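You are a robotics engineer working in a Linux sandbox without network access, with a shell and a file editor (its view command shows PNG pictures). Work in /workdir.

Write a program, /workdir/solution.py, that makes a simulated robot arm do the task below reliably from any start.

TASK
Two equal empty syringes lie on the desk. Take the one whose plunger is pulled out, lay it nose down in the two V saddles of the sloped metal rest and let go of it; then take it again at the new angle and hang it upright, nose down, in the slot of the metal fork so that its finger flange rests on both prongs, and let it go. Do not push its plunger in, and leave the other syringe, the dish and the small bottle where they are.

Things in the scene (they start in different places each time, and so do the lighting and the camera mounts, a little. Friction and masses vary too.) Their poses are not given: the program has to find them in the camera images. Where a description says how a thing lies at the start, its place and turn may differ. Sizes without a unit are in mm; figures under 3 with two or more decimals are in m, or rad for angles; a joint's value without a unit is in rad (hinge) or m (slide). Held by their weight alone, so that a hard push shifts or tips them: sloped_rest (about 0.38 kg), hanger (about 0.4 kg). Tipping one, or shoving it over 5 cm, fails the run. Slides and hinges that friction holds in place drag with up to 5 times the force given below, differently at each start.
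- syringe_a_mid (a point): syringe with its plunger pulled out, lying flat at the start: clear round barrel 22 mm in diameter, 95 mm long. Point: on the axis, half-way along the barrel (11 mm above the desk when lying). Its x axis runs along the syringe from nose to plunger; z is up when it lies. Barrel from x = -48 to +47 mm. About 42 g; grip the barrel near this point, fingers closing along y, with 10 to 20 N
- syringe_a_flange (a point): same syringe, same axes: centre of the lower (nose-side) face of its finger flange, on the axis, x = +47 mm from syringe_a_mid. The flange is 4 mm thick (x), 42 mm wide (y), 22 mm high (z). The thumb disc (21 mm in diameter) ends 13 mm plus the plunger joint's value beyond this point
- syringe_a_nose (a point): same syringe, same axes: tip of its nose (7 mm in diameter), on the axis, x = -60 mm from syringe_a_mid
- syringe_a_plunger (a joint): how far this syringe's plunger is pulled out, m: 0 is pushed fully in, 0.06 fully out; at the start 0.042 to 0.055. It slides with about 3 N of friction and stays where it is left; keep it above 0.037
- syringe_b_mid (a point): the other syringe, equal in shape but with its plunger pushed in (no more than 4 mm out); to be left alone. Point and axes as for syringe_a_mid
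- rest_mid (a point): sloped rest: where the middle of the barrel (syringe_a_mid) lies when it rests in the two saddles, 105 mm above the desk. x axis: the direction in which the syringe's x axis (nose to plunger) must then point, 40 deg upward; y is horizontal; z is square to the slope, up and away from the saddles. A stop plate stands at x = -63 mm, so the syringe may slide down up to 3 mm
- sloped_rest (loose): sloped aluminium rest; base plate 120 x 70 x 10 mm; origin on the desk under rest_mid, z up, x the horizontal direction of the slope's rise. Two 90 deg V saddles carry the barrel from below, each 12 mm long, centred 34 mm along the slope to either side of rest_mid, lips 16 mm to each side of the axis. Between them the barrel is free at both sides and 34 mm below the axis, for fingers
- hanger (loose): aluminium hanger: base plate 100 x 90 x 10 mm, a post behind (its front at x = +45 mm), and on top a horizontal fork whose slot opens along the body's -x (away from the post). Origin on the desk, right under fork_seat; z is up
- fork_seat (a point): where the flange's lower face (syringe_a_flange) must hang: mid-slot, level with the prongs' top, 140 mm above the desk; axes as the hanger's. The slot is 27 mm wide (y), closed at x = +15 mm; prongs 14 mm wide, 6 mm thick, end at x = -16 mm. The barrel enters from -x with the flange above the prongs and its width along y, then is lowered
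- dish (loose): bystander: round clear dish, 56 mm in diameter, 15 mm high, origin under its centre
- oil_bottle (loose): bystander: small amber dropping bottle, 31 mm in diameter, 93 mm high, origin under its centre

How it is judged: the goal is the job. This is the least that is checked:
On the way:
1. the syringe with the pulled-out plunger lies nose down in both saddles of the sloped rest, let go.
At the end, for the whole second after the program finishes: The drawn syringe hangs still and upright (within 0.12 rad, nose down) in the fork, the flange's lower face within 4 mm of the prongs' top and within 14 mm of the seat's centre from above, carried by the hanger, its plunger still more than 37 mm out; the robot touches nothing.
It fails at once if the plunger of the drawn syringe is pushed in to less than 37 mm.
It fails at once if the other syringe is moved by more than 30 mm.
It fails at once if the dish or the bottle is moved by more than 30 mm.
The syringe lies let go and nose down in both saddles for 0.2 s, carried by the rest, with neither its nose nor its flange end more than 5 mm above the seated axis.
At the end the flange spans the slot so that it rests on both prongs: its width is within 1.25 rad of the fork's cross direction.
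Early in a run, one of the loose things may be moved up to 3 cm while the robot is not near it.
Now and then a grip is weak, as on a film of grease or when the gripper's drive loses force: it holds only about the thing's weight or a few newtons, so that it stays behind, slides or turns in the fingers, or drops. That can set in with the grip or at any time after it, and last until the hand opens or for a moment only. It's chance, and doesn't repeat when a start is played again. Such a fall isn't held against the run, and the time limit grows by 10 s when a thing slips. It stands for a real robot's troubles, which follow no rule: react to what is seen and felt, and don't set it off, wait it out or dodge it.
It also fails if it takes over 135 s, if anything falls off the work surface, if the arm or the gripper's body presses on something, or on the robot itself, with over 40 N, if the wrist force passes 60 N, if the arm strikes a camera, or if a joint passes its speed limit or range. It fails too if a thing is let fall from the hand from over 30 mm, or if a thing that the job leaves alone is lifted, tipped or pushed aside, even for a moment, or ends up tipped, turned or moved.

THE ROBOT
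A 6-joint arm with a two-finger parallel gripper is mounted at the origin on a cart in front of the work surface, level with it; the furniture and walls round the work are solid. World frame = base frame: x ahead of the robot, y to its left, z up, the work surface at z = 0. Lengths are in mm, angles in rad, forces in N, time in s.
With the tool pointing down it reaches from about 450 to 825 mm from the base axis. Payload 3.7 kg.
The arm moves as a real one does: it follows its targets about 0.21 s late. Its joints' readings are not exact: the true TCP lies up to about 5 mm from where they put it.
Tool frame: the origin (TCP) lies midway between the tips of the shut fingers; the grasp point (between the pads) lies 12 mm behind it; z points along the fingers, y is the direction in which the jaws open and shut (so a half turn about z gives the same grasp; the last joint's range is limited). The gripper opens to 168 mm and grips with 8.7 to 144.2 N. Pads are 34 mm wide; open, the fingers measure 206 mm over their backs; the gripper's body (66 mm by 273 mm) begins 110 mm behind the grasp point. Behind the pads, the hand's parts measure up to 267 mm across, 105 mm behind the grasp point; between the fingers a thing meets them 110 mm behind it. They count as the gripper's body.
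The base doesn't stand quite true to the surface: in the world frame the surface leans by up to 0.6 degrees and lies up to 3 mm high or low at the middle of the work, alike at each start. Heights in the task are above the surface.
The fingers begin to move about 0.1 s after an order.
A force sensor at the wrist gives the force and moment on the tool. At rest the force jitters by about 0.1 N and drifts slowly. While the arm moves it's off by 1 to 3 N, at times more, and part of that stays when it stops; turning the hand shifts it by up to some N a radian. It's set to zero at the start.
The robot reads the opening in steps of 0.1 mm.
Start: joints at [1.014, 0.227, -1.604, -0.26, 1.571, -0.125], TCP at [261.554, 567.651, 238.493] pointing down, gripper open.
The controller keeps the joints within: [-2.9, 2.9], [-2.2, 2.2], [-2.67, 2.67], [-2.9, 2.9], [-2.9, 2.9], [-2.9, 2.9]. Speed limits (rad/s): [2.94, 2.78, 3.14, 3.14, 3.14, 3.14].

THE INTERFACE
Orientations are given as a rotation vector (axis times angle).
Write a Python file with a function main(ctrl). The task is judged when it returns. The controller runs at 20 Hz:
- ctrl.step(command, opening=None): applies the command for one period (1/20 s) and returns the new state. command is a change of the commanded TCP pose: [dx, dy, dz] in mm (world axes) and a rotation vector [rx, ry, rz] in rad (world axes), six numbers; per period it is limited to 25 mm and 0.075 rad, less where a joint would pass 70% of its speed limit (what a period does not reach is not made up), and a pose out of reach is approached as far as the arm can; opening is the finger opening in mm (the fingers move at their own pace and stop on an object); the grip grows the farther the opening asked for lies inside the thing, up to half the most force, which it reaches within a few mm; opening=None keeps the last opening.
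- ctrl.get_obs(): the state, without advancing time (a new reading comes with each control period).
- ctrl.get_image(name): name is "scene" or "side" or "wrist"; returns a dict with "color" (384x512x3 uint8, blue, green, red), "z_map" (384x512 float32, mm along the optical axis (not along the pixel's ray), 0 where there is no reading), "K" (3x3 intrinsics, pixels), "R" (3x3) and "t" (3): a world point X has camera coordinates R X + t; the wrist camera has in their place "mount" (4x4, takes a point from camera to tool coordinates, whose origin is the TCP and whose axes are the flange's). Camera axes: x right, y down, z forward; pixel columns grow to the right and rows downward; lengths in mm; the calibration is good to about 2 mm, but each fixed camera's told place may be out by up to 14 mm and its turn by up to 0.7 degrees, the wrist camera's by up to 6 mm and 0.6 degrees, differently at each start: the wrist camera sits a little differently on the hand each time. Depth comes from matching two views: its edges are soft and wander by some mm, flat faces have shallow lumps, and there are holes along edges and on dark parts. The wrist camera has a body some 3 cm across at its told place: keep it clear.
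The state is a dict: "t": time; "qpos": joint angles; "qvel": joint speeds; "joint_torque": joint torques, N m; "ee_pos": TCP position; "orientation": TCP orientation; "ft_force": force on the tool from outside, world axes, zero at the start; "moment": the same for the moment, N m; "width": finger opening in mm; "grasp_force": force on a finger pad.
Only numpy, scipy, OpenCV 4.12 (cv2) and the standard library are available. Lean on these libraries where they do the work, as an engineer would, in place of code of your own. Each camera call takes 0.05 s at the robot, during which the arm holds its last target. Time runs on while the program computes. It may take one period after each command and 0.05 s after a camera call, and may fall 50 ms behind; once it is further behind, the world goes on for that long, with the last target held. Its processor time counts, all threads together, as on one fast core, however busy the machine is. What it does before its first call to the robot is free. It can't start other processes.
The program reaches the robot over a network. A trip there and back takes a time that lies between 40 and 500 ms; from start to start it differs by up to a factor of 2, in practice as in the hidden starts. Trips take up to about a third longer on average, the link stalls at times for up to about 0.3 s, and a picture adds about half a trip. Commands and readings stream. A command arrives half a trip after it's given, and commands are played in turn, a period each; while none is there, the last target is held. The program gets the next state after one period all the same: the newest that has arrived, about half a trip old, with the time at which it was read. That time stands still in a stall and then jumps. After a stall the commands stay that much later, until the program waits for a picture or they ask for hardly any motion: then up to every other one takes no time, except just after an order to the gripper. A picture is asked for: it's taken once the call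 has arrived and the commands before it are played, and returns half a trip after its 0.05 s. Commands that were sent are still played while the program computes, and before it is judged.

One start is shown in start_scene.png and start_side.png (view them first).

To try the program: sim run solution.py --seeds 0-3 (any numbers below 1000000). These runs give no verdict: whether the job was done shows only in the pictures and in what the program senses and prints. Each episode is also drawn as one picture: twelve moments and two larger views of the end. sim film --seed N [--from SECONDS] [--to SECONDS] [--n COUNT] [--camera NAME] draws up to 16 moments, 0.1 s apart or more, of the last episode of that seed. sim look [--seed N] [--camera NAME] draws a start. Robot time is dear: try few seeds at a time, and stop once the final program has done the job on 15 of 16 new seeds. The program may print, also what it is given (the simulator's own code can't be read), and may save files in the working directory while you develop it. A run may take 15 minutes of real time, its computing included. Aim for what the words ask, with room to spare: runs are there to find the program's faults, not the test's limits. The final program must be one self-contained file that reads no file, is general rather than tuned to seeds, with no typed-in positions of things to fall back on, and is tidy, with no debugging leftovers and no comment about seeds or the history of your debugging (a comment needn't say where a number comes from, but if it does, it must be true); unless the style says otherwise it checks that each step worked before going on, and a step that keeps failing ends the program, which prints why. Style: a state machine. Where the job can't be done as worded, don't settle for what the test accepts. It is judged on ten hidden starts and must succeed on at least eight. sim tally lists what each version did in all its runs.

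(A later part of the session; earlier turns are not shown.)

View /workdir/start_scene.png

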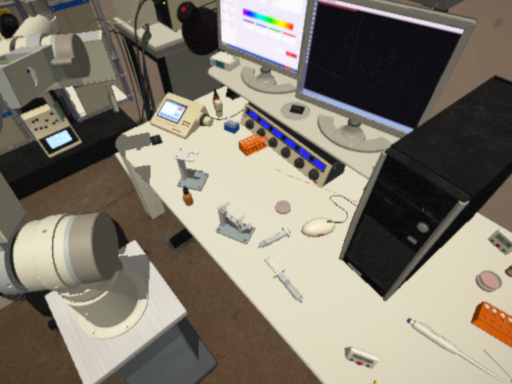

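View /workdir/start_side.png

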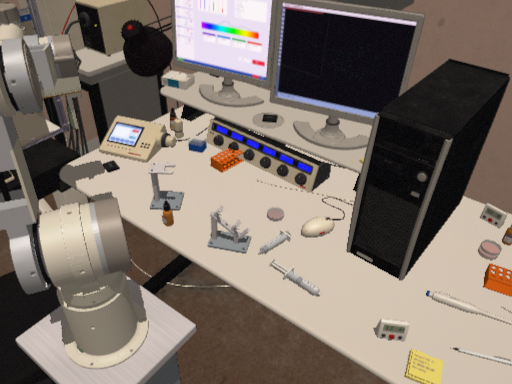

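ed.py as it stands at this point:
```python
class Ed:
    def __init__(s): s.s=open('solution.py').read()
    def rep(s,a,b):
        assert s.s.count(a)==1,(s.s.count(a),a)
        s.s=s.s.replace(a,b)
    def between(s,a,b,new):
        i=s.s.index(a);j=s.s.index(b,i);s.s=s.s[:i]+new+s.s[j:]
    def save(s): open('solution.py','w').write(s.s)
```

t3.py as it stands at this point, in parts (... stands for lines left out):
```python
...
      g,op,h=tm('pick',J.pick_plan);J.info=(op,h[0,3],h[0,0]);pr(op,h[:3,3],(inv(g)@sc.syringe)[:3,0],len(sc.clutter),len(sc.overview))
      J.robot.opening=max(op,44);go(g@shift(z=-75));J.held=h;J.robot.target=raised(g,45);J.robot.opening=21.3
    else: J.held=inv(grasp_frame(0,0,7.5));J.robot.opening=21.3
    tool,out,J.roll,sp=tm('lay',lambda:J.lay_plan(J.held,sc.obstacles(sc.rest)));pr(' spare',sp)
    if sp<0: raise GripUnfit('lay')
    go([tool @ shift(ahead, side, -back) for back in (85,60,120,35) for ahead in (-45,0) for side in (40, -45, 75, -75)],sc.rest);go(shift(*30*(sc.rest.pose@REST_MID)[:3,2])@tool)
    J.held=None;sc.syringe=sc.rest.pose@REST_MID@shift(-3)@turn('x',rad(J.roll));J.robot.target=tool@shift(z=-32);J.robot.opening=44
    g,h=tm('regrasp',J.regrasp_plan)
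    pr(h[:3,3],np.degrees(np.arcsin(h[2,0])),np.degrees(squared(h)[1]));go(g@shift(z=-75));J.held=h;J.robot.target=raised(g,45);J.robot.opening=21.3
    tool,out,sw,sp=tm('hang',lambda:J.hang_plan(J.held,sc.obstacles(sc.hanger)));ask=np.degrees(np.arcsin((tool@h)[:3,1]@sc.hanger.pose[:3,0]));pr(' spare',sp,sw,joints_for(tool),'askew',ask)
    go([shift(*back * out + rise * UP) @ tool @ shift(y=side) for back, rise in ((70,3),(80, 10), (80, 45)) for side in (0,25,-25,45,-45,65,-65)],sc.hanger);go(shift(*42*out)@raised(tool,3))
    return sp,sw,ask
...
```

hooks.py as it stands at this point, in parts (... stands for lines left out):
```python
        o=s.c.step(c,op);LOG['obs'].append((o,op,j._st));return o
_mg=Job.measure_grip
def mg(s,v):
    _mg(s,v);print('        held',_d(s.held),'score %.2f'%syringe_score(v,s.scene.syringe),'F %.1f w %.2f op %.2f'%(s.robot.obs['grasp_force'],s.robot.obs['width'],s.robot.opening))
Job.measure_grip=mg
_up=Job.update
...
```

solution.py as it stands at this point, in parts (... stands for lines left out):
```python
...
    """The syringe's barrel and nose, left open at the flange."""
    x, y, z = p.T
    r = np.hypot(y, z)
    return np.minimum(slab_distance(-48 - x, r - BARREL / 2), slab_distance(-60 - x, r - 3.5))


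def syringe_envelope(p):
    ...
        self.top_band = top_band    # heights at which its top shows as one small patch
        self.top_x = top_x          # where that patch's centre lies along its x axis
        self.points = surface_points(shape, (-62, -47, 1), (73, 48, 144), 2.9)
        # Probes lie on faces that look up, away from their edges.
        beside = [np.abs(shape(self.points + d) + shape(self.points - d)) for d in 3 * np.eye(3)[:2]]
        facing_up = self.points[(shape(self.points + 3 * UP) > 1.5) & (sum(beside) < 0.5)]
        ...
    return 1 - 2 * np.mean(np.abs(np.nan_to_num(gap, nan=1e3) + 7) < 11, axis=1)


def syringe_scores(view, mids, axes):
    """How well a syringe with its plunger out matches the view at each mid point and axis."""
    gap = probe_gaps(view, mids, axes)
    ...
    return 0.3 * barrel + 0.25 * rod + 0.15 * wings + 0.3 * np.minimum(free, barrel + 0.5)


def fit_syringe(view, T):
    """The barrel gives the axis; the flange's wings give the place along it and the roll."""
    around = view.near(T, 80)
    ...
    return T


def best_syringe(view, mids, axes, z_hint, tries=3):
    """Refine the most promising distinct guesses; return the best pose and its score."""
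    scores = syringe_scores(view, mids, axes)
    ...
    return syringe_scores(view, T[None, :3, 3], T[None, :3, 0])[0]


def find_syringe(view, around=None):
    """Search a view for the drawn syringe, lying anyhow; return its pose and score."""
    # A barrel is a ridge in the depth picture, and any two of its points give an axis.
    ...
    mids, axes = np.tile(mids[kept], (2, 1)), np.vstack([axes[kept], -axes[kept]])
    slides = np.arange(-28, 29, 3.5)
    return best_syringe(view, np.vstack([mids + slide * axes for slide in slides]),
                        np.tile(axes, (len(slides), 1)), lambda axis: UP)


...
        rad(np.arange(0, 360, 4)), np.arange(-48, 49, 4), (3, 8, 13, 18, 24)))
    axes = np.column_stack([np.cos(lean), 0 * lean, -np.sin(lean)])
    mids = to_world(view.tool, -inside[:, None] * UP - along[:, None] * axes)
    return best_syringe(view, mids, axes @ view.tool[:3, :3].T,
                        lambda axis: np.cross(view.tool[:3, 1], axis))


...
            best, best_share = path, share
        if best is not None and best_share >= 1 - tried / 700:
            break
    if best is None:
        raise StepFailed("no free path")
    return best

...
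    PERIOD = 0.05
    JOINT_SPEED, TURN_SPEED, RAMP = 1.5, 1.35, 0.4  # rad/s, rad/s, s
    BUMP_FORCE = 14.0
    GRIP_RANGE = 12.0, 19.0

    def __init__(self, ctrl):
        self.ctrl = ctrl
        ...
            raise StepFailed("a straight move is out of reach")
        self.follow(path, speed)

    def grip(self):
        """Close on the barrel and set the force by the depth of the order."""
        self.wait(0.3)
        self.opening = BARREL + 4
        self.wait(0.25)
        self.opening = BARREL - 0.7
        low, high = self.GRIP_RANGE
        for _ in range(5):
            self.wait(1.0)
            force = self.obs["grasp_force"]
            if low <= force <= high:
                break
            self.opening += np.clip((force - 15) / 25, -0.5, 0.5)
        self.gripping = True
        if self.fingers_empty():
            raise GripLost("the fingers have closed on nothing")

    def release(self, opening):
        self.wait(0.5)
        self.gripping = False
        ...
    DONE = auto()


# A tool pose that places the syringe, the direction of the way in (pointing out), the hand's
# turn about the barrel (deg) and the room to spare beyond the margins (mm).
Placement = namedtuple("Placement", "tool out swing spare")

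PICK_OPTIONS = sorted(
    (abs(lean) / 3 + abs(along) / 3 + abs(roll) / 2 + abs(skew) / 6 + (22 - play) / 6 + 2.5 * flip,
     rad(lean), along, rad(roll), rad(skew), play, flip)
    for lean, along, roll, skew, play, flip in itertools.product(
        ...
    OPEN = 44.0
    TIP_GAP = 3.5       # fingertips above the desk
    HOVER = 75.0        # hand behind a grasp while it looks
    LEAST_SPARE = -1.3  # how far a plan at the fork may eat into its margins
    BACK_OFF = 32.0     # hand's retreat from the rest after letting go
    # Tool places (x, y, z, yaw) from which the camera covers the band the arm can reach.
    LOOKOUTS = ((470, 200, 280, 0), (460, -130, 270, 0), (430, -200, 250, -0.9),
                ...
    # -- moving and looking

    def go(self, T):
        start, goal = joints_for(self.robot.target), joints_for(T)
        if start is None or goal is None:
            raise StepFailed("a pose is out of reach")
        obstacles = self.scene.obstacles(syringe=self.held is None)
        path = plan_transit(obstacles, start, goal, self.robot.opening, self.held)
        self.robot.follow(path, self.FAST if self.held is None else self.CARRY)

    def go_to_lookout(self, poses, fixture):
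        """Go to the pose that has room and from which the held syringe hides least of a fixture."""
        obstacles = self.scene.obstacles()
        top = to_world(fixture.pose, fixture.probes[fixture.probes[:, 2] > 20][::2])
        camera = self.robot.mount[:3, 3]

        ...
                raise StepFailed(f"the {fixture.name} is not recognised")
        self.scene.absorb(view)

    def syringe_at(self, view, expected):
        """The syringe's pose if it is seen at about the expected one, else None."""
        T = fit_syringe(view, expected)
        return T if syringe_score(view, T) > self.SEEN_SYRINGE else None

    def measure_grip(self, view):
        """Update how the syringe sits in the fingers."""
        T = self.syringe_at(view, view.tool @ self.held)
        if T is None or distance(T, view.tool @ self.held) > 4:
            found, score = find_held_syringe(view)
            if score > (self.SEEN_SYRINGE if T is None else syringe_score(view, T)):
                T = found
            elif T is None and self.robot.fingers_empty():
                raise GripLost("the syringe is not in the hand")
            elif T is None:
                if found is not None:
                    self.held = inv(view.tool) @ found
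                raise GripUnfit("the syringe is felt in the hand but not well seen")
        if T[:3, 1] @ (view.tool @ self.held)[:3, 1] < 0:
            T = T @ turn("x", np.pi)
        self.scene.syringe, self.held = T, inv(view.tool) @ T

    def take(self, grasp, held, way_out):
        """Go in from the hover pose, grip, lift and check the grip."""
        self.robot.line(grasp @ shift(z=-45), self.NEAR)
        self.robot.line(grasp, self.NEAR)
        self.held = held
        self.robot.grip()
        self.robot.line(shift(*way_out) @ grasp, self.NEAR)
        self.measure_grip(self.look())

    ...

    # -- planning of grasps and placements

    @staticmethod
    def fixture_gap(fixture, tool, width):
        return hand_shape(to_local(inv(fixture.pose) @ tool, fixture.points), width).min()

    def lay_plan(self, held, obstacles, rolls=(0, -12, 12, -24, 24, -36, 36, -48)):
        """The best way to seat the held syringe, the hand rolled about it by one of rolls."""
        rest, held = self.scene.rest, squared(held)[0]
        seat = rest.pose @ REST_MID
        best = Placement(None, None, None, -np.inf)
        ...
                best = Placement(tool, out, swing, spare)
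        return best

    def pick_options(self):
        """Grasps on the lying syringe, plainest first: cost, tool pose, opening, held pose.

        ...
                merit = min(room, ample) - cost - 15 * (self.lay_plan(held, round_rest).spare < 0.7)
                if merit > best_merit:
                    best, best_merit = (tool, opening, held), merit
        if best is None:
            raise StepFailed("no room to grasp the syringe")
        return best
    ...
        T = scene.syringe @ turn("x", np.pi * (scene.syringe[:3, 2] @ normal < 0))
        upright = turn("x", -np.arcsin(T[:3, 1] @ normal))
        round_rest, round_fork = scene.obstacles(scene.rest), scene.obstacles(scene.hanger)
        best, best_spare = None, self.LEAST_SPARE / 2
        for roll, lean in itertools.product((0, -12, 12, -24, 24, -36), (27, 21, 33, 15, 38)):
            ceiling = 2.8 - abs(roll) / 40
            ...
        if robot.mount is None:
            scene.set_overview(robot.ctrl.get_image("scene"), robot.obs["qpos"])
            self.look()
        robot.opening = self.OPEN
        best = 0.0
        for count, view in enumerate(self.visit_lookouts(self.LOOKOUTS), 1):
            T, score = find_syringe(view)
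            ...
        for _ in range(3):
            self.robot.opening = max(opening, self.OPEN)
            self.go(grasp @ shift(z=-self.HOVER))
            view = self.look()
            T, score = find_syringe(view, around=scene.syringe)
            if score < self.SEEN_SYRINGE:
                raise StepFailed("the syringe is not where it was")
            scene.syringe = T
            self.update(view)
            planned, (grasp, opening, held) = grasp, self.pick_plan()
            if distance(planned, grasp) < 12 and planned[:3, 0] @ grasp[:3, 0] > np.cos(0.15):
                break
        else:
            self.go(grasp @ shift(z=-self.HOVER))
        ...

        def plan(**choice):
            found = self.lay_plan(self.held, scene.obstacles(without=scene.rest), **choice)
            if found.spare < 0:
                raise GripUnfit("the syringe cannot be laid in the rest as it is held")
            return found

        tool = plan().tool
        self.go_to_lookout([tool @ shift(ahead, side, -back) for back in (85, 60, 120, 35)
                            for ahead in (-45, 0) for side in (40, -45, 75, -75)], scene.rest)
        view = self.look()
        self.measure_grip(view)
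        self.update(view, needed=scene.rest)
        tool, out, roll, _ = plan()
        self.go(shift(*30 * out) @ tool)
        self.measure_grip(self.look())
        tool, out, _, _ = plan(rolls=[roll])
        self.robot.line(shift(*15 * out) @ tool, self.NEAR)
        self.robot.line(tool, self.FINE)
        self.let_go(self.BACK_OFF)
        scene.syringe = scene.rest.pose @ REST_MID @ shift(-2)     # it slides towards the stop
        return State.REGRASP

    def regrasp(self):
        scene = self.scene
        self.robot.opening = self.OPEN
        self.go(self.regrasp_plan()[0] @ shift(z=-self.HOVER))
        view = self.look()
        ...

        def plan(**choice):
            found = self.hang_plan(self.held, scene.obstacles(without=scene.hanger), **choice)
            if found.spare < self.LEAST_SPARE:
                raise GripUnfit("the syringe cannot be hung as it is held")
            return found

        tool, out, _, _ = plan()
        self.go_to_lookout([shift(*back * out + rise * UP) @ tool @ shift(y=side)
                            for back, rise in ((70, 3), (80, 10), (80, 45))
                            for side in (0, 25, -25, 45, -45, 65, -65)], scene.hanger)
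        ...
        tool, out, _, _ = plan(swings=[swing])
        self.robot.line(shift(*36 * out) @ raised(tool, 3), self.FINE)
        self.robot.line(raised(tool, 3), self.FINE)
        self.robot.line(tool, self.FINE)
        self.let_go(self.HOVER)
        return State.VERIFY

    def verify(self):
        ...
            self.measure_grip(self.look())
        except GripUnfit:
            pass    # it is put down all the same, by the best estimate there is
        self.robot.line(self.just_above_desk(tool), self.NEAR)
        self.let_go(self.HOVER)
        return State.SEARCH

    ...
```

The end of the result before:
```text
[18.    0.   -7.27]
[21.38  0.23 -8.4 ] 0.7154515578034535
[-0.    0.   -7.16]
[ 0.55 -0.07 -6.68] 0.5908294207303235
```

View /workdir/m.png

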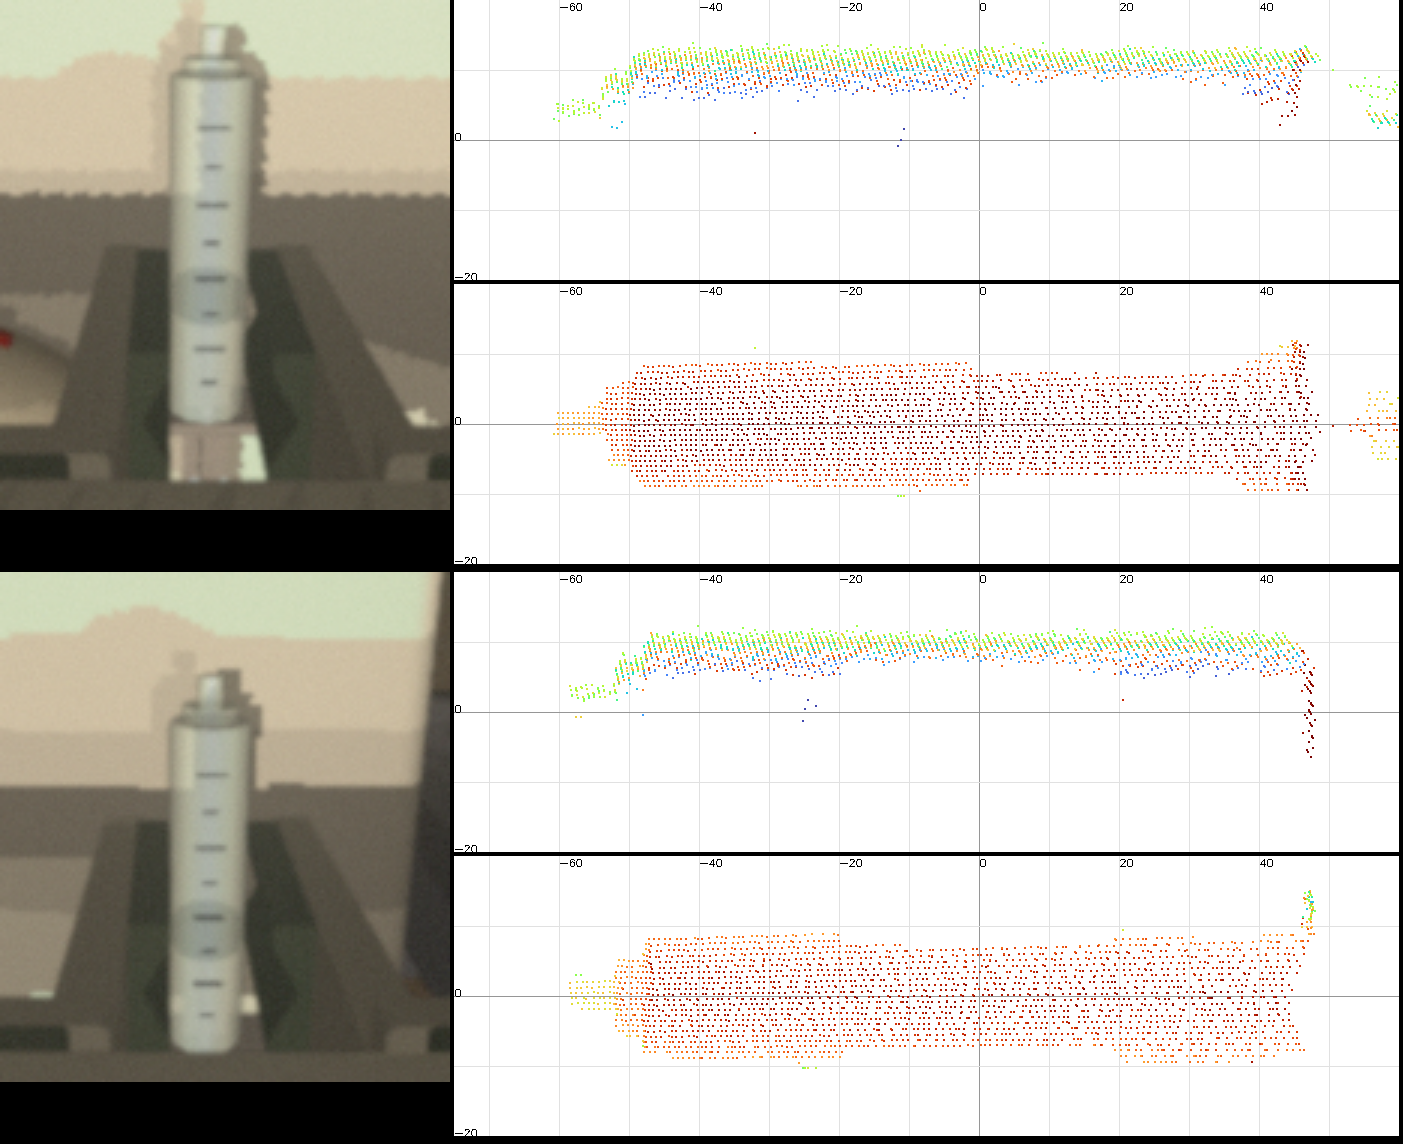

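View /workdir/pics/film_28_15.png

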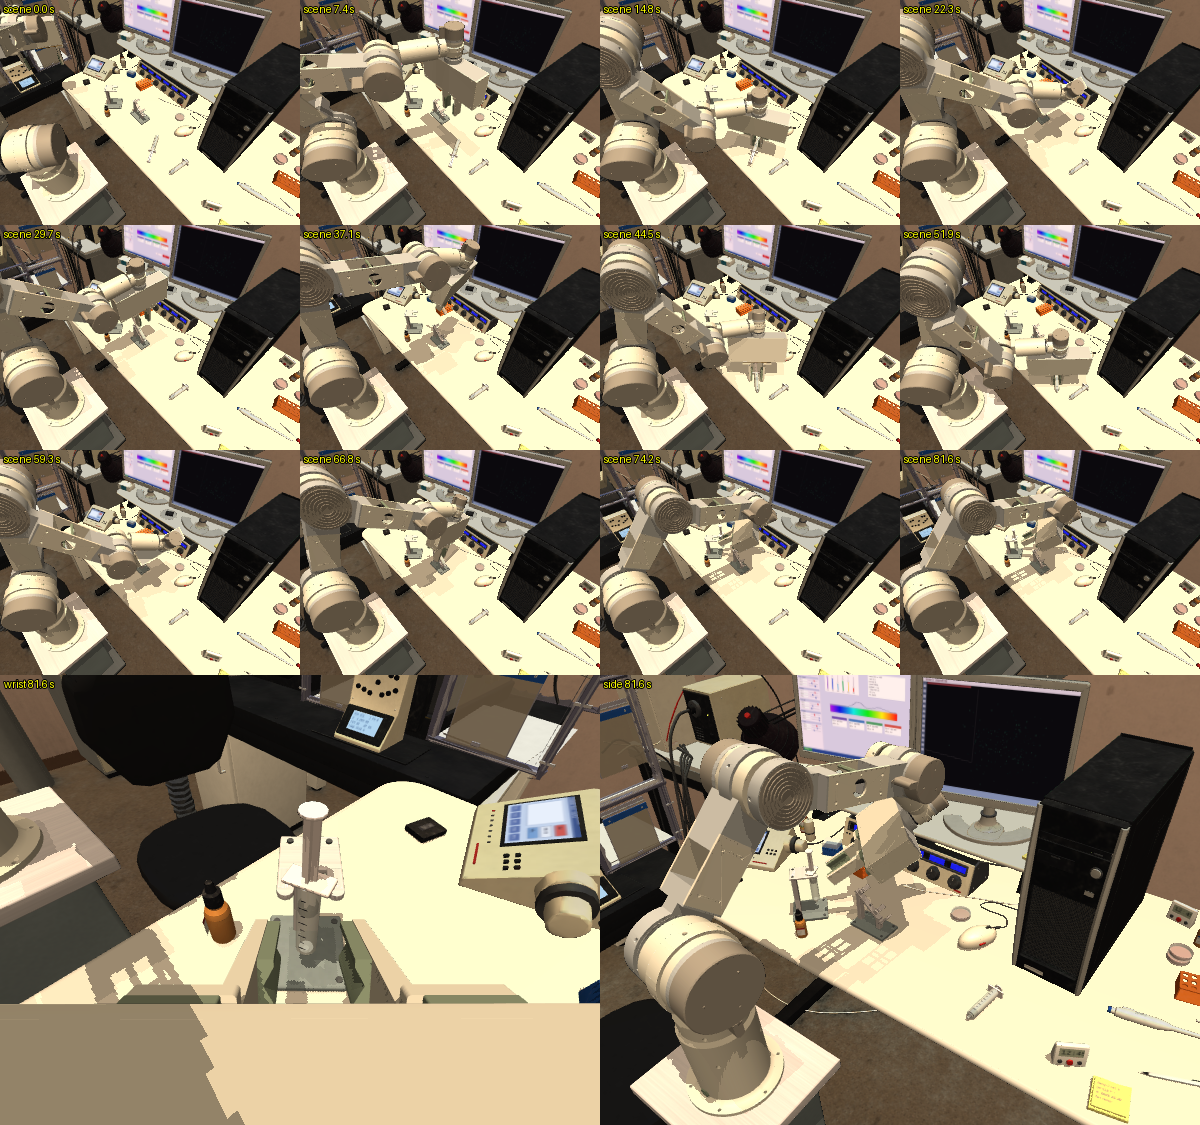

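```bash
cd /workdir; python3 - <<'E'
from ed import *
e=Ed()
e.rep('''    return np.minimum(slab_distance(-48 - x, r - BARREL / 2), slab_distance(-60 - x, r - 3.5))
''','''    return np.minimum.reduce([slab_distance(end - x, r - radius)
                              for end, radius in ((-48, BARREL / 2), (-52, 7.5), (-60, 3.5))])
''')
e.between('def syringe_scores','def fit_syringe','''def syringe_scores(view, mids, axes, in_hand=False):
    """How well a syringe with its plunger out matches the view at each mid point and axis.

    In the hand, the nose stands in for a plunger that the hand hides.
    """
    gap = probe_gaps(view, mids, axes)
    barrel = agreement(gap([(x, 0, 11) for x in range(-42, 43, 12)]), 3.5, 0.2)
    rod_gap = gap([(x, 0, 4) for x in range(60, 95, 8)])
    ends = (0.62 * agreement(rod_gap, 5.0, 0.3)
            + 0.38 * agreement(gap([(49, y, 6) for y in (-16, -14, 14, 16)]), 6.0, 1.0))
    if in_hand:
        nose = agreement(gap([(-57, 0, 3.5), (-55, 0, 3.5), (-50, 0, 7.5), (-45, 0, 11)]), 2.5, 1.0)
        ends = np.where(np.isnan(rod_gap).mean(axis=1) > 0.5, 0.8 * nose, ends)
    free = emptiness(gap([(x, y, 3) for x in (-42, -15, 15) for y in (-18, 18)] + [(-70, 0, 3)]
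                         + [(x, y, 7) for x in (62, 75, 88) for y in (-13, 13)]))
    return 0.3 * barrel + 0.4 * ends + 0.3 * np.minimum(free, barrel + 0.5)


''')
e.between('def best_syringe','def find_syringe','''def match_syringe(view, guess, in_hand=False):
    """Fit the syringe near a guessed pose; return its pose and score."""
    T = fit_syringe(view, guess)
    return T, syringe_scores(view, T[None, :3, 3], T[None, :3, 0], in_hand)[0]


def best_syringe(view, mids, axes, in_hand=False):
    """Fit the most promising distinct guesses; return the best pose and its score."""
    scores = syringe_scores(view, mids, axes, in_hand)
    best = None, -1.0
    for _ in range(3):
        k = np.argmax(scores)
        if scores[k] < max(0.0, best[1] - 0.3):
            break
        guess = pose_along(mids[k], axes[k], np.cross(view.tool[:3, 1], axes[k]) if in_hand else UP)
        best = max(best, match_syringe(view, guess, in_hand), key=lambda found: found[1])
        scores[(np.linalg.norm(mids - mids[k], axis=1) < 15) & (axes @ axes[k] > 0.95)] = -1
    return best


''')
e.rep('np.tile(axes, (len(slides), 1)), lambda axis: UP)','np.tile(axes, (len(slides), 1)))')
e.rep('''axes @ view.tool[:3, :3].T,
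                        lambda axis: np.cross(view.tool[:3, 1], axis))''','axes @ view.tool[:3, :3].T, in_hand=True)')
e.between('    def syringe_at','    def take(','''    def syringe_at(self, view, expected):
        """The syringe's pose if it is seen at about the expected one, else None."""
        T, score = match_syringe(view, expected)
        return T if score > self.SEEN_SYRINGE else None

    def measure_grip(self, view):
        """Update how the syringe sits in the fingers."""
        expected = view.tool @ self.held
        T, score = match_syringe(view, expected, in_hand=True)
        if score < self.SEEN_SYRINGE + 0.1 or distance(T, expected) > 4:
            T, score = max((T, score), find_held_syringe(view), key=lambda found: found[1] - 0.05 * (found[0] is not T))
        between_pads = np.hypot(*to_local(T, to_world(view.tool, -18 * UP))[1:]) < 18
        if self.robot.fingers_empty() and not (score > self.SEEN_SYRINGE and between_pads):
            raise GripLost("the syringe is not in the hand")
        if T[:3, 1] @ expected[:3, 1] < 0:
            T = T @ turn("x", np.pi)
        self.scene.syringe, self.held = T, inv(view.tool) @ T
        if score < self.SEEN_SYRINGE or self.robot.fingers_empty():
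            raise GripUnfit("the syringe is in the hand, but loose or not well seen")

''')
e.rep('''            T, score = max((T, score), find_held_syringe(view), key=lambda found: found[1] - 0.05 * (found[0] is not T))
''','''            found = find_held_syringe(view)
            if found[1] > score + 0.03:
                T, score = found
''')
e.between('        view = self.look()\n        if self.held is not None:\n            T, score = find_held','        robot.opening = self.OPEN\n        x, y','''        view = self.look()
        if self.held is not None:
            try:
                self.measure_grip(view)
                return State.PUT_DOWN
            except GripLost:
                scene.syringe = self.held = None
                robot.release(self.OPEN)
''')
# grip
e.between('    def grip(self)','    def release','''    def grip(self):
        """Close on the barrel; close anew if the pads report too little force."""
        for _ in range(3):
            self.opening = BARREL + 4
            self.wait(0.6)
            self.opening = BARREL - self.SQUEEZE
            self.wait(0.7)
            for _ in range(20):
                if self.obs["grasp_force"] >= self.LEAST_GRIP:
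                    self.gripping = True
                    return
                self.wait(self.PERIOD)
            if self.fingers_empty():
                raise GripLost("the fingers have closed on nothing")
        raise GripLost("the grip stays weak")

''')
e.rep('    GRIP_RANGE = 12.0, 19.0\n','''    SQUEEZE = 0.7       # an order this far inside the barrel grips it with about 17 N
    LEAST_GRIP = 10.0
''')
e.rep('''        self.robot.line(grasp, self.NEAR)
        self.held = held
''','''        self.robot.line(grasp, self.NEAR)
        self.robot.wait(0.3)
        self.held = held
''')
e.rep('''        start, goal = joints_for(self.robot.target), joints_for(T)
        if start is None or goal is None:
            raise StepFailed("a pose is out of reach")
        obstacles = self.scene.obstacles(syringe=self.held is None)
''','''        obstacles = self.scene.obstacles(syringe=self.held is None)
        start, goal = joints_for(self.robot.target), joints_for(T)
        if start is None or goal is None:
            raise StepFailed("a pose is out of reach")
        if obstacles.in_transit(start, self.robot.opening, self.held) < 2:
            self.robot.line(self.robot.target @ shift(z=-self.BACK_OFF), self.NEAR)
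            start = joints_for(self.robot.target)
''')
# merit with askew
e.rep('''# A tool pose that places the syringe, the direction of the way in (pointing out), the hand's
# turn about the barrel (deg) and the room to spare beyond the margins (mm).
Placement = namedtuple("Placement", "tool out swing spare")''','''# A tool pose that places the syringe, the direction of the way in (pointing out), the hand's
# turn about the barrel (deg), the room to spare beyond the margins (mm), and its merit:
# that room less a price for awkwardness.
Placement = namedtuple("Placement", "tool out swing spare merit")
NO_PLACEMENT = Placement(None, None, None, -np.inf, -np.inf)
AMPLE = 2.5     # more room to spare than this is worth no more''')
e.between('    def lay_plan','    def pick_options','''    def lay_plan(self, held, obstacles, swings=(0, -12, 12, -24, 24, -36, 36, -48)):
        """The best way to seat the held syringe, the hand turned about it by one of swings."""
        rest, held, best = self.scene.rest, squared(held)[0], NO_PLACEMENT
        seat = rest.pose @ REST_MID
        out = seat[:3, 2]
        for swing in swings:
            price = abs(swing) / 40
            if AMPLE - price <= best.merit:
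                break
            tools = [seat @ shift(along, 0, self.SET_DOWN_GAP) @ turn("x", rad(swing)) @ inv(held)
                     for along in (2, 1, 3, 0, 4, 5)]
            spares = [self.fixture_spare(rest, T) for T in tools]
            tool, spare = tools[np.argmax(spares)], max(spares)
            if spare - price > best.merit:
                poses = tool, shift(*self.BACK_OFF * out) @ tool, tool @ shift(z=-self.BACK_OFF)
                spare = min(spare, (obstacles.along(poses, self.OPEN, held) - 8) / 8)
            if spare > 0 and spare - price > best.merit:
                best = Placement(tool, out, swing, spare, spare - price)
        return best

    def hang_plan(self, held, obstacles, swings=range(-48, 49, 8)):
        """The best way to hang the held syringe, the hand turned about it by one of swings."""
        hanger, best = self.scene.hanger, NO_PLACEMENT
        held, roll = squared(held)
        # The price is mostly for a flange that comes to lie askew on the prongs.
        for price, swing in sorted((abs(s + np.degrees(roll)) / 20 + abs(s) / 100, s) for s in swings):
            if AMPLE - price <= best.merit:
                break
            tool = hanger.pose @ shift(z=self.SET_DOWN_GAP) @ turn("z", rad(swing)) @ FORK_SEAT @ inv(held)
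            if joints_for(tool) is None:
                continue
            # Coming in along the fingers' slope keeps their distance from the prongs.
            climb = -tool[2, 2] / np.hypot(tool[0, 2], tool[1, 2]) * np.cos(rad(swing))
            out = -hanger.pose[:3, 0] + np.clip(climb, 0.1, 0.9) * hanger.pose[:3, 2]
            poses = [shift(*back * out) @ raised(tool, self.LIFT) for back in (0, 15, 30, 70)]
            spare = min(self.fixture_spare(hanger, T) for T in poses[:3])
            if spare > self.LEAST_SPARE and spare - price > best.merit:
                poses += [tool, tool @ shift(z=-self.HOVER)]
                spare = min(spare, (obstacles.along(poses, self.OPEN, held) - 7) / 3)
            if spare > self.LEAST_SPARE and spare - price > best.merit:
                best = Placement(tool, out, swing, spare, spare - price - 3 * max(0, -spare))
        return best

''')
e.between('    @staticmethod\n    def fixture_gap','    def lay_plan','''    @staticmethod
    def fixture_spare(fixture, tool):
        """Room between the closed hand and a fixture beyond a margin of 2.5 mm."""
        gap = hand_shape(to_local(inv(fixture.pose) @ tool, fixture.top_points), BARREL).min()
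        return min(gap - 2.5, AMPLE)

''')
e.rep('''        # Probes lie on faces''','''        self.top_points = self.points[self.points[:, 2] > 40]
        # Probes lie on faces''')
e.between('        best, best_spare = None, self.LEAST','        if best is None:\n            raise StepFailed("no grasp fits','''        best, best_merit = None, -np.inf
        for roll, lean in itertools.product((0, -12, 12, -24, 24, -36), (27, 21, 33, 15, 38)):
            price = abs(roll) / 100
            if AMPLE - 2 * price - 0.2 <= best_merit:
                break
            frames = [upright @ turn("x", rad(roll)) @ grasp_frame(rad(lean), along, inside=15.0)
                      for along in range(-4, 6)]
            spares = [self.fixture_spare(scene.rest, T @ frame) for frame in frames]
            k = np.argmax(spares)   # the first that fits well: as far from the flange as can be
            tool, held = T @ frames[k], inv(frames[k])
            spare = min(spares[k], round_rest.along((tool, tool @ shift(z=-self.HOVER)), self.OPEN) - 8)
            if spare > 0 and spare - price > best_merit:
                merit = self.hang_plan(held, round_fork).merit - price - (AMPLE - spare)
                if merit > best_merit:
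                    best, best_merit = (tool, held), merit
''')
e.rep('''    LEAST_SPARE = -1.3  # how far a plan at the fork may eat into its margins
''','''    LEAST_SPARE = -1.0  # how far a plan at the fork may eat into its margins
    SET_DOWN_GAP = 1.0  # the syringe is let go this far above its seat
    LIFT = 3.0          # and enters the fork this much higher still
''')
e.rep('''            if found.spare < 0:
''','''            if found.tool is None:
''')
e.rep('if found.spare < self.LEAST_SPARE:','if found.tool is None:')
e.between('        tool, out, roll, _ = plan()','        self.robot.line(tool, self.FINE)\n        self.let_go(self.BACK_OFF)','''        place = plan()
        self.go(shift(*30 * place.out) @ place.tool)
        self.measure_grip(self.look())
        place = plan(swings=[place.swing])
        self.robot.line(shift(*15 * place.out) @ place.tool, self.NEAR)
''')
e.rep('self.robot.line(tool, self.FINE)\n        self.let_go(self.BACK_OFF)','self.robot.line(place.tool, self.FINE)\n        self.let_go(self.BACK_OFF)')
e.between('        tool, out, _, _ = plan()\n        self.go_to_lookout([shift','        self.let_go(self.HOVER)\n        return State.VERIFY','''        def before_slot(place, back):
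            return shift(*back * place.out) @ raised(place.tool, self.LIFT)

        place = plan()
        self.go_to_lookout([raised(before_slot(place, back), rise) @ shift(y=side)
                            for back, rise in ((70, 0), (80, 10), (80, 45))
                            for side in (0, 25, -25, 45, -45, 65, -65)], scene.hanger)
        view = self.look()
        self.measure_grip(view)
        self.update(view, needed=scene.hanger)
        place = plan()
        self.go(before_slot(place, 42))
        view = self.look()
        self.measure_grip(view)
        self.update(view, partly_hidden=True)
        place = plan(swings=[place.swing])
        self.robot.line(before_slot(place, 36), self.FINE)
        self.robot.line(before_slot(place, 0), self.FINE)
        try:
            self.measure_grip(self.look())
            tool = plan(swings=[place.swing]).tool
            if distance(tool, place.tool) > 6 or tool[:3, 2] @ place.tool[:3, 2] < np.cos(0.08):
                raise GripUnfit("the syringe has slipped on its way into the fork")
        except GripUnfit:
            self.robot.line(before_slot(place, 42), self.FINE)
            raise
        self.robot.line(tool, self.FINE)
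''')
e.rep('''        self.robot.line(self.just_above_desk(tool), self.NEAR)''','''        self.robot.line(self.just_above_desk(tool), self.NEAR)''')
e.rep('(22 - play) / 6 + 2.5 * flip','(22 - play) / 6 + 3.5 * flip')
e.save()
s=open('t3.py').read().replace("tool,out,J.roll,sp=","tool,out,J.roll,sp,_=").replace("tool,out,sw,sp=tm('hang',lambda:J.hang_plan(J.held,sc.obstacles(sc.hanger)));","tool,out,sw,sp,_=tm('hang',lambda:J.hang_plan(J.held,sc.obstacles(sc.hanger)));");open('t3.py','w').write(s)
s=open('hooks.py').read().replace("syringe_score(v,s.scene.syringe)","syringe_scores(v,s.scene.syringe[None,:3,3],s.scene.syringe[None,:3,0],True)[0]");open('hooks.py','w').write(s)
E
export OPENBLAS_NUM_THREADS=1; for i in 0 1 2 3; do python3 mc.py $((i*50)) $((i*50+50)) > mc$i.txt & done; wait; cat mc?.txt > mc.txt; grep -c ok mc.txt; grep FAIL mc.txt; awk '{print $(NF-2)}' mc.txt | sort -n | awk '{a[NR]=$1}END{print a[100],a[180],a[NR]}'; grep ok mc.txt | awk '{print ($8<0?-$8:$8)}' | sort -n | awk '{a[NR]=$1}END{print "askew",a[100],a[150],a[175],a[NR]}';grep ok mc.txt | awk '{print $4}' | sort -n | awk '{a[NR]=$1}END{print "spare",a[1],a[10],a[30],a[100]}'; sed -n '/^class Job/,$p' solution.py
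```

```text
194
41 FAIL lay ["if sp<0: raise GripUnfit('lay')"] A (506,-129,-57) R (649,-107,96) H (644,313,135) O (506,226,24) cpu 2.9 move 1.2
107 FAIL no grasp fits both the rest and the fork ["g,h=tm('regrasp',J.regrasp_plan)"] A (418,-245,35) R (617,161,122) H (620,319,131) O (408,161,22) cpu 0.7 move 3.8
112 FAIL lay ["if sp<0: raise GripUnfit('lay')"] A (517,-320,80) R (442,-74,93) H (412,344,150) O (521,241,25) cpu 1.0 move 2.0
132 FAIL lay ["if sp<0: raise GripUnfit('lay')"] A (585,-165,-164) R (549,175,126) H (466,428,126) O (434,215,27) cpu 1.4 move 2.6
171 FAIL no grasp fits both the rest and the fork ["g,h=tm('regrasp',J.regrasp_plan)"] A (481,-78,-112) R (533,105,97) H (471,243,138) O (382,155,22) cpu 0.6 move 6.0
177 FAIL no grasp fits both the rest and the fork ["g,h=tm('regrasp',J.regrasp_plan)"] A (597,-69,47) R (543,138,105) H (544,305,132) O (416,98,14) cpu 0.7 move 3.3
0.8 1.4 6.1
askew 0 4 7 35
spare -1.0 0.0 2.1 2.5
class Job:
    MAX_TRIES = 6
    SEEN_FIXTURE, SEEN_SYRINGE = 0.4, 0.66      # least scores of a match
    FAST, CARRY, NEAR, FINE = 380.0, 300.0, 110.0, 45.0     # mm/s
    OPEN = 44.0
    TIP_GAP = 3.5       # fingertips above the desk
    HOVER = 75.0        # hand behind a grasp while it looks
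    LEAST_SPARE = -1.0  # how far a plan at the fork may eat into its margins
    SET_DOWN_GAP = 1.0  # the syringe is let go this far above its seat
    LIFT = 3.0          # and enters the fork this much higher still
    BACK_OFF = 32.0     # hand's retreat from the rest after letting go
    # Tool places (x, y, z, yaw) from which the camera covers the band the arm can reach.
    LOOKOUTS = ((470, 200, 280, 0), (460, -130, 270, 0), (430, -200, 250, -0.9),
                (430, 330, 270, 0.8), (500, 30, 250, -1.5), (500, 30, 250, 1.5))

    def __init__(self, ctrl):
        self.scene = Scene()
        self.robot = Robot(ctrl)
        self.held = None        # the syringe's pose in the tool frame while it is gripped
        self.laid = False       # it has been seen lying free in the saddles

    def run(self):
        handlers = {State.SURVEY: self.survey, State.PICK: self.pick, State.LAY: self.lay,
                    State.REGRASP: self.regrasp, State.HANG: self.hang, State.VERIFY: self.verify,
                    State.PUT_DOWN: self.put_down, State.SEARCH: self.search}
        state, tries, trouble = State.SURVEY, Counter(), "none"
        while state is not State.DONE:
            tries[state] += 1
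            if tries[state] > self.MAX_TRIES:
                print(f"giving up: {state.name} keeps failing; last trouble: {trouble}")
                return
            print(f"{self.robot.obs['t']:6.1f} s  {state.name}")
            try:
                state = handlers[state]()
            except StepFailed as failure:
                trouble = f"{state.name}: {failure}"
                print(f"{self.robot.obs['t']:6.1f} s  {trouble}")
                state = self.after_failure(state, failure)
        print(f"{self.robot.obs['t']:6.1f} s  done: the syringe hangs in the fork")

    def after_failure(self, state, failure):
        if state is State.SURVEY:
            return state
        if isinstance(failure, GripUnfit):
            return State.PUT_DOWN
        if isinstance(failure, GripLost) or self.held is None:
            return State.SEARCH
        return state if state in (State.LAY, State.HANG) else State.PUT_DOWN

    # -- moving and looking

    def go(self, T):
        obstacles = self.scene.obstacles(syringe=self.held is None)
        start, goal = joints_for(self.robot.target), joints_for(T)
        if start is None or goal is None:
            raise StepFailed("a pose is out of reach")
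        if obstacles.in_transit(start, self.robot.opening, self.held) < 2:
            self.robot.line(self.robot.target @ shift(z=-self.BACK_OFF), self.NEAR)
            start = joints_for(self.robot.target)
        path = plan_transit(obstacles, start, goal, self.robot.opening, self.held)
        self.robot.follow(path, self.FAST if self.held is None else self.CARRY)

    def go_to_lookout(self, poses, fixture):
        """Go to the pose that has room and from which the held syringe hides least of a fixture."""
        obstacles = self.scene.obstacles()
        top = to_world(fixture.pose, fixture.probes[fixture.probes[:, 2] > 20][::2])
        camera = self.robot.mount[:3, 3]

        def merit(T):
            shares = np.linspace(0.35, 1, 25)
            rays = (camera + shares[:, None, None] * (to_local(T, top) - camera)).reshape(-1, 3)
            blocked = (syringe_envelope(to_local(self.held, rays)) < 3) | (hand_shape(rays, BARREL) < 1)
            hidden = blocked.reshape(len(shares), -1).any(axis=0).mean()
            return min(obstacles.along([T], BARREL, self.held), 25) - 20 * hidden

        self.go(max(poses, key=merit))

    def look(self):
        view = self.robot.look(self.scene)
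        self.scene.desk = view.desk
        return view

    def update(self, view, needed=None, partly_hidden=False):
        """Follow the rest and the hanger, which may have been moved, and note the obstacles."""
        for fixture in self.scene.fixtures:
            T, score = find_fixture(view, fixture, self.scene.syringe)
            if score > self.SEEN_FIXTURE:
                if partly_hidden and distance(T, fixture.pose) < 4:
                    T = straight(fixture.pose, T, 3)[1]     # trust it half
                fixture.pose = T
            elif fixture is needed:
                raise StepFailed(f"the {fixture.name} is not recognised")
        self.scene.absorb(view)

    def syringe_at(self, view, expected):
        """The syringe's pose if it is seen at about the expected one, else None."""
        T, score = match_syringe(view, expected)
        return T if score > self.SEEN_SYRINGE else None

    def measure_grip(self, view):
        """Update how the syringe sits in the fingers."""
        expected = view.tool @ self.held
        T, score = match_syringe(view, expected, in_hand=True)
        if score < self.SEEN_SYRINGE + 0.1 or distance(T, expected) > 4:
            found = find_held_syringe(view)
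            if found[1] > score + 0.03:
                T, score = found
        between_pads = np.hypot(*to_local(T, to_world(view.tool, -18 * UP))[1:]) < 18
        if self.robot.fingers_empty() and not (score > self.SEEN_SYRINGE and between_pads):
            raise GripLost("the syringe is not in the hand")
        if T[:3, 1] @ expected[:3, 1] < 0:
            T = T @ turn("x", np.pi)
        self.scene.syringe, self.held = T, inv(view.tool) @ T
        if score < self.SEEN_SYRINGE or self.robot.fingers_empty():
            raise GripUnfit("the syringe is in the hand, but loose or not well seen")

    def take(self, grasp, held, way_out):
        """Go in from the hover pose, grip, lift and check the grip."""
        self.robot.line(grasp @ shift(z=-45), self.NEAR)
        self.robot.line(grasp, self.NEAR)
        self.robot.wait(0.3)
        self.held = held
        self.robot.grip()
        self.robot.line(shift(*way_out) @ grasp, self.NEAR)
        self.measure_grip(self.look())

    def let_go(self, retreat):
        self.robot.release(self.OPEN)
        self.scene.syringe, self.held = self.robot.target @ self.held, None
        self.robot.line(self.robot.target @ shift(z=-retreat), self.NEAR)

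    def is_seated(self, T):
        seat = self.scene.rest.pose @ REST_MID
        ends = to_local(seat, to_world(T, np.array([(-60.0, 0, 0), (47.0, 0, 0)])))
        return np.abs(ends[:, 1:]).max() < 3.5 and -54 > ends[0, 0] > -66

    def is_hanging(self, T):
        hanger = self.scene.hanger.pose
        x, y, z = to_local(hanger, to_world(T, np.array([47.0, 0, 0])))
        return np.hypot(x, y) < 11 and abs(z - FORK_TOP) < 3.5 and T[:3, 0] @ hanger[:3, 2] > np.cos(0.1)

    # -- planning of grasps and placements

    @staticmethod
    def fixture_spare(fixture, tool):
        """Room between the closed hand and a fixture beyond a margin of 2.5 mm."""
        gap = hand_shape(to_local(inv(fixture.pose) @ tool, fixture.top_points), BARREL).min()
        return min(gap - 2.5, AMPLE)

    def lay_plan(self, held, obstacles, swings=(0, -12, 12, -24, 24, -36, 36, -48)):
        """The best way to seat the held syringe, the hand turned about it by one of swings."""
        rest, held, best = self.scene.rest, squared(held)[0], NO_PLACEMENT
        seat = rest.pose @ REST_MID
        out = seat[:3, 2]
        for swing in swings:
            price = abs(swing) / 40
            if AMPLE - price <= best.merit:
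                break
            tools = [seat @ shift(along, 0, self.SET_DOWN_GAP) @ turn("x", rad(swing)) @ inv(held)
                     for along in (2, 1, 3, 0, 4, 5)]
            spares = [self.fixture_spare(rest, T) for T in tools]
            tool, spare = tools[np.argmax(spares)], max(spares)
            if spare - price > best.merit:
                poses = tool, shift(*self.BACK_OFF * out) @ tool, tool @ shift(z=-self.BACK_OFF)
                spare = min(spare, (obstacles.along(poses, self.OPEN, held) - 8) / 8)
            if spare > 0 and spare - price > best.merit:
                best = Placement(tool, out, swing, spare, spare - price)
        return best

    def hang_plan(self, held, obstacles, swings=range(-48, 49, 8)):
        """The best way to hang the held syringe, the hand turned about it by one of swings."""
        hanger, best = self.scene.hanger, NO_PLACEMENT
        held, roll = squared(held)
        # The price is mostly for a flange that comes to lie askew on the prongs.
        for price, swing in sorted((abs(s + np.degrees(roll)) / 20 + abs(s) / 100, s) for s in swings):
            if AMPLE - price <= best.merit:
                break
            tool = hanger.pose @ shift(z=self.SET_DOWN_GAP) @ turn("z", rad(swing)) @ FORK_SEAT @ inv(held)
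            if joints_for(tool) is None:
                continue
            # Coming in along the fingers' slope keeps their distance from the prongs.
            climb = -tool[2, 2] / np.hypot(tool[0, 2], tool[1, 2]) * np.cos(rad(swing))
            out = -hanger.pose[:3, 0] + np.clip(climb, 0.1, 0.9) * hanger.pose[:3, 2]
            poses = [shift(*back * out) @ raised(tool, self.LIFT) for back in (0, 15, 30, 70)]
            spare = min(self.fixture_spare(hanger, T) for T in poses[:3])
            if spare > self.LEAST_SPARE and spare - price > best.merit:
                poses += [tool, tool @ shift(z=-self.HOVER)]
                spare = min(spare, (obstacles.along(poses, self.OPEN, held) - 7) / 3)
            if spare > self.LEAST_SPARE and spare - price > best.merit:
                best = Placement(tool, out, swing, spare, spare - price - 3 * max(0, -spare))
        return best

    def pick_options(self):
        """Grasps on the lying syringe, plainest first: cost, tool pose, opening, held pose.

        A skewed grasp turns the syringe on the desk as the fingers close; it keeps the
        gripper's long body clear of tall things.
        """
        scene = self.scene
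        T = pose_along(scene.syringe[:3, 3], scene.syringe[:3, 0], scene.desk[:3, 2])
        if abs(T[:3, 0] @ scene.desk[:3, 2]) < 0.04:
            T = pose_along(T[:3, 3], unit(np.cross(T[:3, 1], scene.desk[:3, 2])), scene.desk[:3, 2])
        for cost, lean, along, roll, skew, play, flip in PICK_OPTIONS:
            opening = BARREL / np.cos(skew) + 34 * np.tan(abs(skew)) + play
            tool = (T @ shift(along) @ turn("z", skew) @ turn("x", roll)
                    @ grasp_frame(lean, 0, flip=flip))
            short = self.TIP_GAP - scene.height(tool, hand_corners(opening))
            deepest = 12 - max(0, short) / max(-tool[2, 2], 0.3)
            for inside in {deepest, min(deepest, 6.0)}:
                # The pads are grooved: the barrel must cross the lands at both their edges.
                if inside - 13.5 * np.tan(abs(lean)) >= 3:
                    yield (cost + (deepest - inside) / 2, tool @ shift(z=inside - 12), opening,
                           inv(turn("x", roll) @ grasp_frame(lean, along, inside, flip)))

    def pick_plan(self):
        """The grasp with most room for its cost; one that does not fit the rest comes last."""
        obstacles, round_rest = self.scene.obstacles(), self.scene.obstacles(without=self.scene.rest)
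        best, best_merit, ample = None, -np.inf, 16.0
        for cost, tool, opening, held in self.pick_options():
            if ample - cost < best_merit - 3:
                break
            turned = (tool @ held)[:3, 0] @ self.scene.syringe[:3, 0] < np.cos(0.1)
            room = obstacles.along([tool], opening, held if turned else None)
            if room > 3 and min(room, ample) - cost > best_merit:
                above = [tool @ shift(z=-back) for back in (35, self.HOVER)]
                room = min(room, obstacles.along(above, opening))
            if room > 3 and min(room, ample) - cost > best_merit:
                merit = min(room, ample) - cost - 15 * (self.lay_plan(held, round_rest).spare < 0.7)
                if merit > best_merit:
                    best, best_merit = (tool, opening, held), merit
        if best is None:
            raise StepFailed("no room to grasp the syringe")
        return best

    def regrasp_plan(self):
        """The grasp on the seated syringe that leaves most room here and at the fork.

        Where the arm cannot face the fork squarely, the hand is rolled about the barrel
        now, so that the flange still comes to lie across the slot.
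        """
        scene = self.scene
        normal = (scene.rest.pose @ REST_MID)[:3, 2]
        T = scene.syringe @ turn("x", np.pi * (scene.syringe[:3, 2] @ normal < 0))
        upright = turn("x", -np.arcsin(T[:3, 1] @ normal))
        round_rest, round_fork = scene.obstacles(scene.rest), scene.obstacles(scene.hanger)
        best, best_merit = None, -np.inf
        for roll, lean in itertools.product((0, -12, 12, -24, 24, -36), (27, 21, 33, 15, 38)):
            price = abs(roll) / 100
            if AMPLE - 2 * price - 0.2 <= best_merit:
                break
            frames = [upright @ turn("x", rad(roll)) @ grasp_frame(rad(lean), along, inside=15.0)
                      for along in range(-4, 6)]
            spares = [self.fixture_spare(scene.rest, T @ frame) for frame in frames]
            k = np.argmax(spares)   # the first that fits well: as far from the flange as can be
            tool, held = T @ frames[k], inv(frames[k])
            spare = min(spares[k], round_rest.along((tool, tool @ shift(z=-self.HOVER)), self.OPEN) - 8)
            if spare > 0 and spare - price > best_merit:
                merit = self.hang_plan(held, round_fork).merit - price - (AMPLE - spare)
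                if merit > best_merit:
                    best, best_merit = (tool, held), merit
        if best is None:
            raise StepFailed("no grasp fits both the rest and the fork")
        return best

    def put_down_pose(self, x, y, yaw):
        """Tool pose that holds the syringe just above the desk, as level as the hand allows."""
        held = squared(self.held)[0]
        if held[2, 2] > 0:
            held = held @ turn("x", np.pi)
        lean = np.arctan2(-inv(held)[0, 2], -inv(held)[2, 2])
        slant = np.clip(lean, -rad(50), rad(50)) - lean
        tool = self.scene.desk @ shift(x, y) @ turn("z", yaw) @ turn("y", slant) @ inv(held)
        return self.just_above_desk(tool)

    def just_above_desk(self, tool):
        lowest = min(self.scene.height(tool, hand_corners(self.OPEN)),
                     self.scene.height(tool @ self.held, SYRINGE_POINTS))
        return raised(tool, self.TIP_GAP - lowest)

    # -- states

    def visit_lookouts(self, order):
        """Yield a view from each of the lookouts that can be reached."""
        for x, y, z, yaw in order:
            T = shift(x, y, z) @ turn("z", yaw) @ HAND_DOWN
            if self.scene.obstacles().along([T], self.OPEN) > 20:
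                self.go(T)
                yield self.look()

    def survey(self):
        robot, scene = self.robot, self.scene
        if robot.mount is None:
            scene.set_overview(robot.ctrl.get_image("scene"), robot.obs["qpos"])
            self.look()
        robot.opening = self.OPEN
        best = 0.0
        for count, view in enumerate(self.visit_lookouts(self.LOOKOUTS), 1):
            T, score = find_syringe(view)
            if score > max(self.SEEN_SYRINGE, best - 0.15):
                scene.syringe, best = T, score
            self.update(view)
            if count >= 2 and best > 0 and all(f.pose is not None for f in scene.fixtures):
                scene.align_overview()
                return State.PICK
        raise StepFailed("the rest, the hanger and the drawn syringe were not all found")

    def pick(self):
        scene = self.scene
        grasp, opening, held = self.pick_plan()
        for _ in range(3):
            self.robot.opening = max(opening, self.OPEN)
            self.go(grasp @ shift(z=-self.HOVER))
            view = self.look()
            T, score = find_syringe(view, around=scene.syringe)
            if score < self.SEEN_SYRINGE:
                raise StepFailed("the syringe is not where it was")
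            scene.syringe = T
            self.update(view)
            planned, (grasp, opening, held) = grasp, self.pick_plan()
            if distance(planned, grasp) < 12 and planned[:3, 0] @ grasp[:3, 0] > np.cos(0.15):
                break
        else:
            self.go(grasp @ shift(z=-self.HOVER))
        self.robot.opening = opening
        self.take(grasp, held, 45 * UP)
        return State.LAY

    def lay(self):
        scene = self.scene

        def plan(**choice):
            found = self.lay_plan(self.held, scene.obstacles(without=scene.rest), **choice)
            if found.tool is None:
                raise GripUnfit("the syringe cannot be laid in the rest as it is held")
            return found

        tool = plan().tool
        self.go_to_lookout([tool @ shift(ahead, side, -back) for back in (85, 60, 120, 35)
                            for ahead in (-45, 0) for side in (40, -45, 75, -75)], scene.rest)
        view = self.look()
        self.measure_grip(view)
        self.update(view, needed=scene.rest)
        place = plan()
        self.go(shift(*30 * place.out) @ place.tool)
        self.measure_grip(self.look())
        place = plan(swings=[place.swing])
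        self.robot.line(shift(*15 * place.out) @ place.tool, self.NEAR)
        self.robot.line(place.tool, self.FINE)
        self.let_go(self.BACK_OFF)
        scene.syringe = scene.rest.pose @ REST_MID @ shift(-2)     # it slides towards the stop
        return State.REGRASP

    def regrasp(self):
        scene = self.scene
        self.robot.opening = self.OPEN
        self.go(self.regrasp_plan()[0] @ shift(z=-self.HOVER))
        view = self.look()
        T = self.syringe_at(view, scene.syringe)
        if T is None:
            raise StepFailed("the syringe is not seen in the rest")
        scene.syringe = T
        self.update(view, partly_hidden=True)
        if not self.is_seated(T):
            raise StepFailed("the syringe does not lie in both saddles")
        self.laid = True
        grasp, held = self.regrasp_plan()
        if grasp[:3, 2] @ self.robot.target[:3, 2] < np.cos(0.05):
            self.go(grasp @ shift(z=-self.HOVER))
        self.take(grasp, held, 45 * unit((scene.rest.pose @ REST_MID)[:3, 2] + UP))
        return State.HANG

    def hang(self):
        scene = self.scene

        def plan(**choice):
            found = self.hang_plan(self.held, scene.obstacles(without=scene.hanger), **choice)
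            if found.tool is None:
                raise GripUnfit("the syringe cannot be hung as it is held")
            return found

        def before_slot(place, back):
            return shift(*back * place.out) @ raised(place.tool, self.LIFT)

        place = plan()
        self.go_to_lookout([raised(before_slot(place, back), rise) @ shift(y=side)
                            for back, rise in ((70, 0), (80, 10), (80, 45))
                            for side in (0, 25, -25, 45, -45, 65, -65)], scene.hanger)
        view = self.look()
        self.measure_grip(view)
        self.update(view, needed=scene.hanger)
        place = plan()
        self.go(before_slot(place, 42))
        view = self.look()
        self.measure_grip(view)
        self.update(view, partly_hidden=True)
        place = plan(swings=[place.swing])
        self.robot.line(before_slot(place, 36), self.FINE)
        self.robot.line(before_slot(place, 0), self.FINE)
        try:
            self.measure_grip(self.look())
            tool = plan(swings=[place.swing]).tool
            if distance(tool, place.tool) > 6 or tool[:3, 2] @ place.tool[:3, 2] < np.cos(0.08):
                raise GripUnfit("the syringe has slipped on its way into the fork")
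        except GripUnfit:
            self.robot.line(before_slot(place, 42), self.FINE)
            raise
        self.robot.line(tool, self.FINE)
        self.let_go(self.HOVER)
        return State.VERIFY

    def verify(self):
        view = self.look()
        T = self.syringe_at(view, self.scene.hanger.pose @ FORK_SEAT)
        if T is None or not self.is_hanging(T):
            raise StepFailed("the syringe does not hang in the fork")
        return State.DONE

    def put_down(self):
        scene = self.scene
        obstacles, here = scene.obstacles(), joints_for(self.robot.target)
        spots = []
        for radius, bearing, yaw in itertools.product(
                (470, 530, 590), np.arange(-0.6, 0.61, 0.1), np.arange(8) * np.pi / 4):
            tool = self.put_down_pose(radius * np.cos(bearing), radius * np.sin(bearing), yaw)
            q = joints_for(tool)
            if q is not None:
                spots.append((np.abs(q - here).max() + distance(tool, self.robot.target) / 300, tool))
        spots = [tool for _, tool in sorted(spots, key=lambda spot: spot[0])]
        tool = next((T for room in (35, 15) for T in spots
                     if obstacles.along([T], self.OPEN, self.held) > room
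                     and obstacles.along([raised(T, 70), T @ shift(z=-self.HOVER)], self.OPEN) > 15), None)
        if tool is None:
            raise StepFailed("no free place on the desk")
        self.go(raised(tool, 70))
        try:
            self.measure_grip(self.look())
        except GripUnfit:
            pass    # it is put down all the same, by the best estimate there is
        self.robot.line(self.just_above_desk(tool), self.NEAR)
        self.let_go(self.HOVER)
        return State.SEARCH

    def search(self):
        robot, scene = self.robot, self.scene
        robot.gripping = False
        view = self.look()
        if self.held is not None:
            try:
                self.measure_grip(view)
                return State.PUT_DOWN
            except GripLost:
                scene.syringe = self.held = None
                robot.release(self.OPEN)
        robot.opening = self.OPEN
        x, y = robot.target[:2, 3]
        lookouts = sorted(self.LOOKOUTS, key=lambda p: np.hypot(p[0] - x, p[1] - y) + 150 * abs(p[3]))
        for view in itertools.chain([view], self.visit_lookouts(lookouts)):
            T = self.syringe_at(view, scene.hanger.pose @ FORK_SEAT)
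            if T is not None and self.is_hanging(T) and self.laid:
                scene.syringe = T
                if distance(robot.target, T) < self.HOVER - 15:
                    robot.line(robot.target @ shift(z=-self.HOVER), self.NEAR)
                return State.VERIFY
            T, score = find_syringe(view)
            if score < self.SEEN_SYRINGE:
                T = self.syringe_at(view, scene.rest.pose @ REST_MID)
            if T is not None:
                scene.syringe = T
                self.update(view)
                return State.REGRASP if self.is_seated(T) else State.PICK
        raise StepFailed("the syringe is nowhere to be seen")


def main(ctrl):
    Job(ctrl).run()
```

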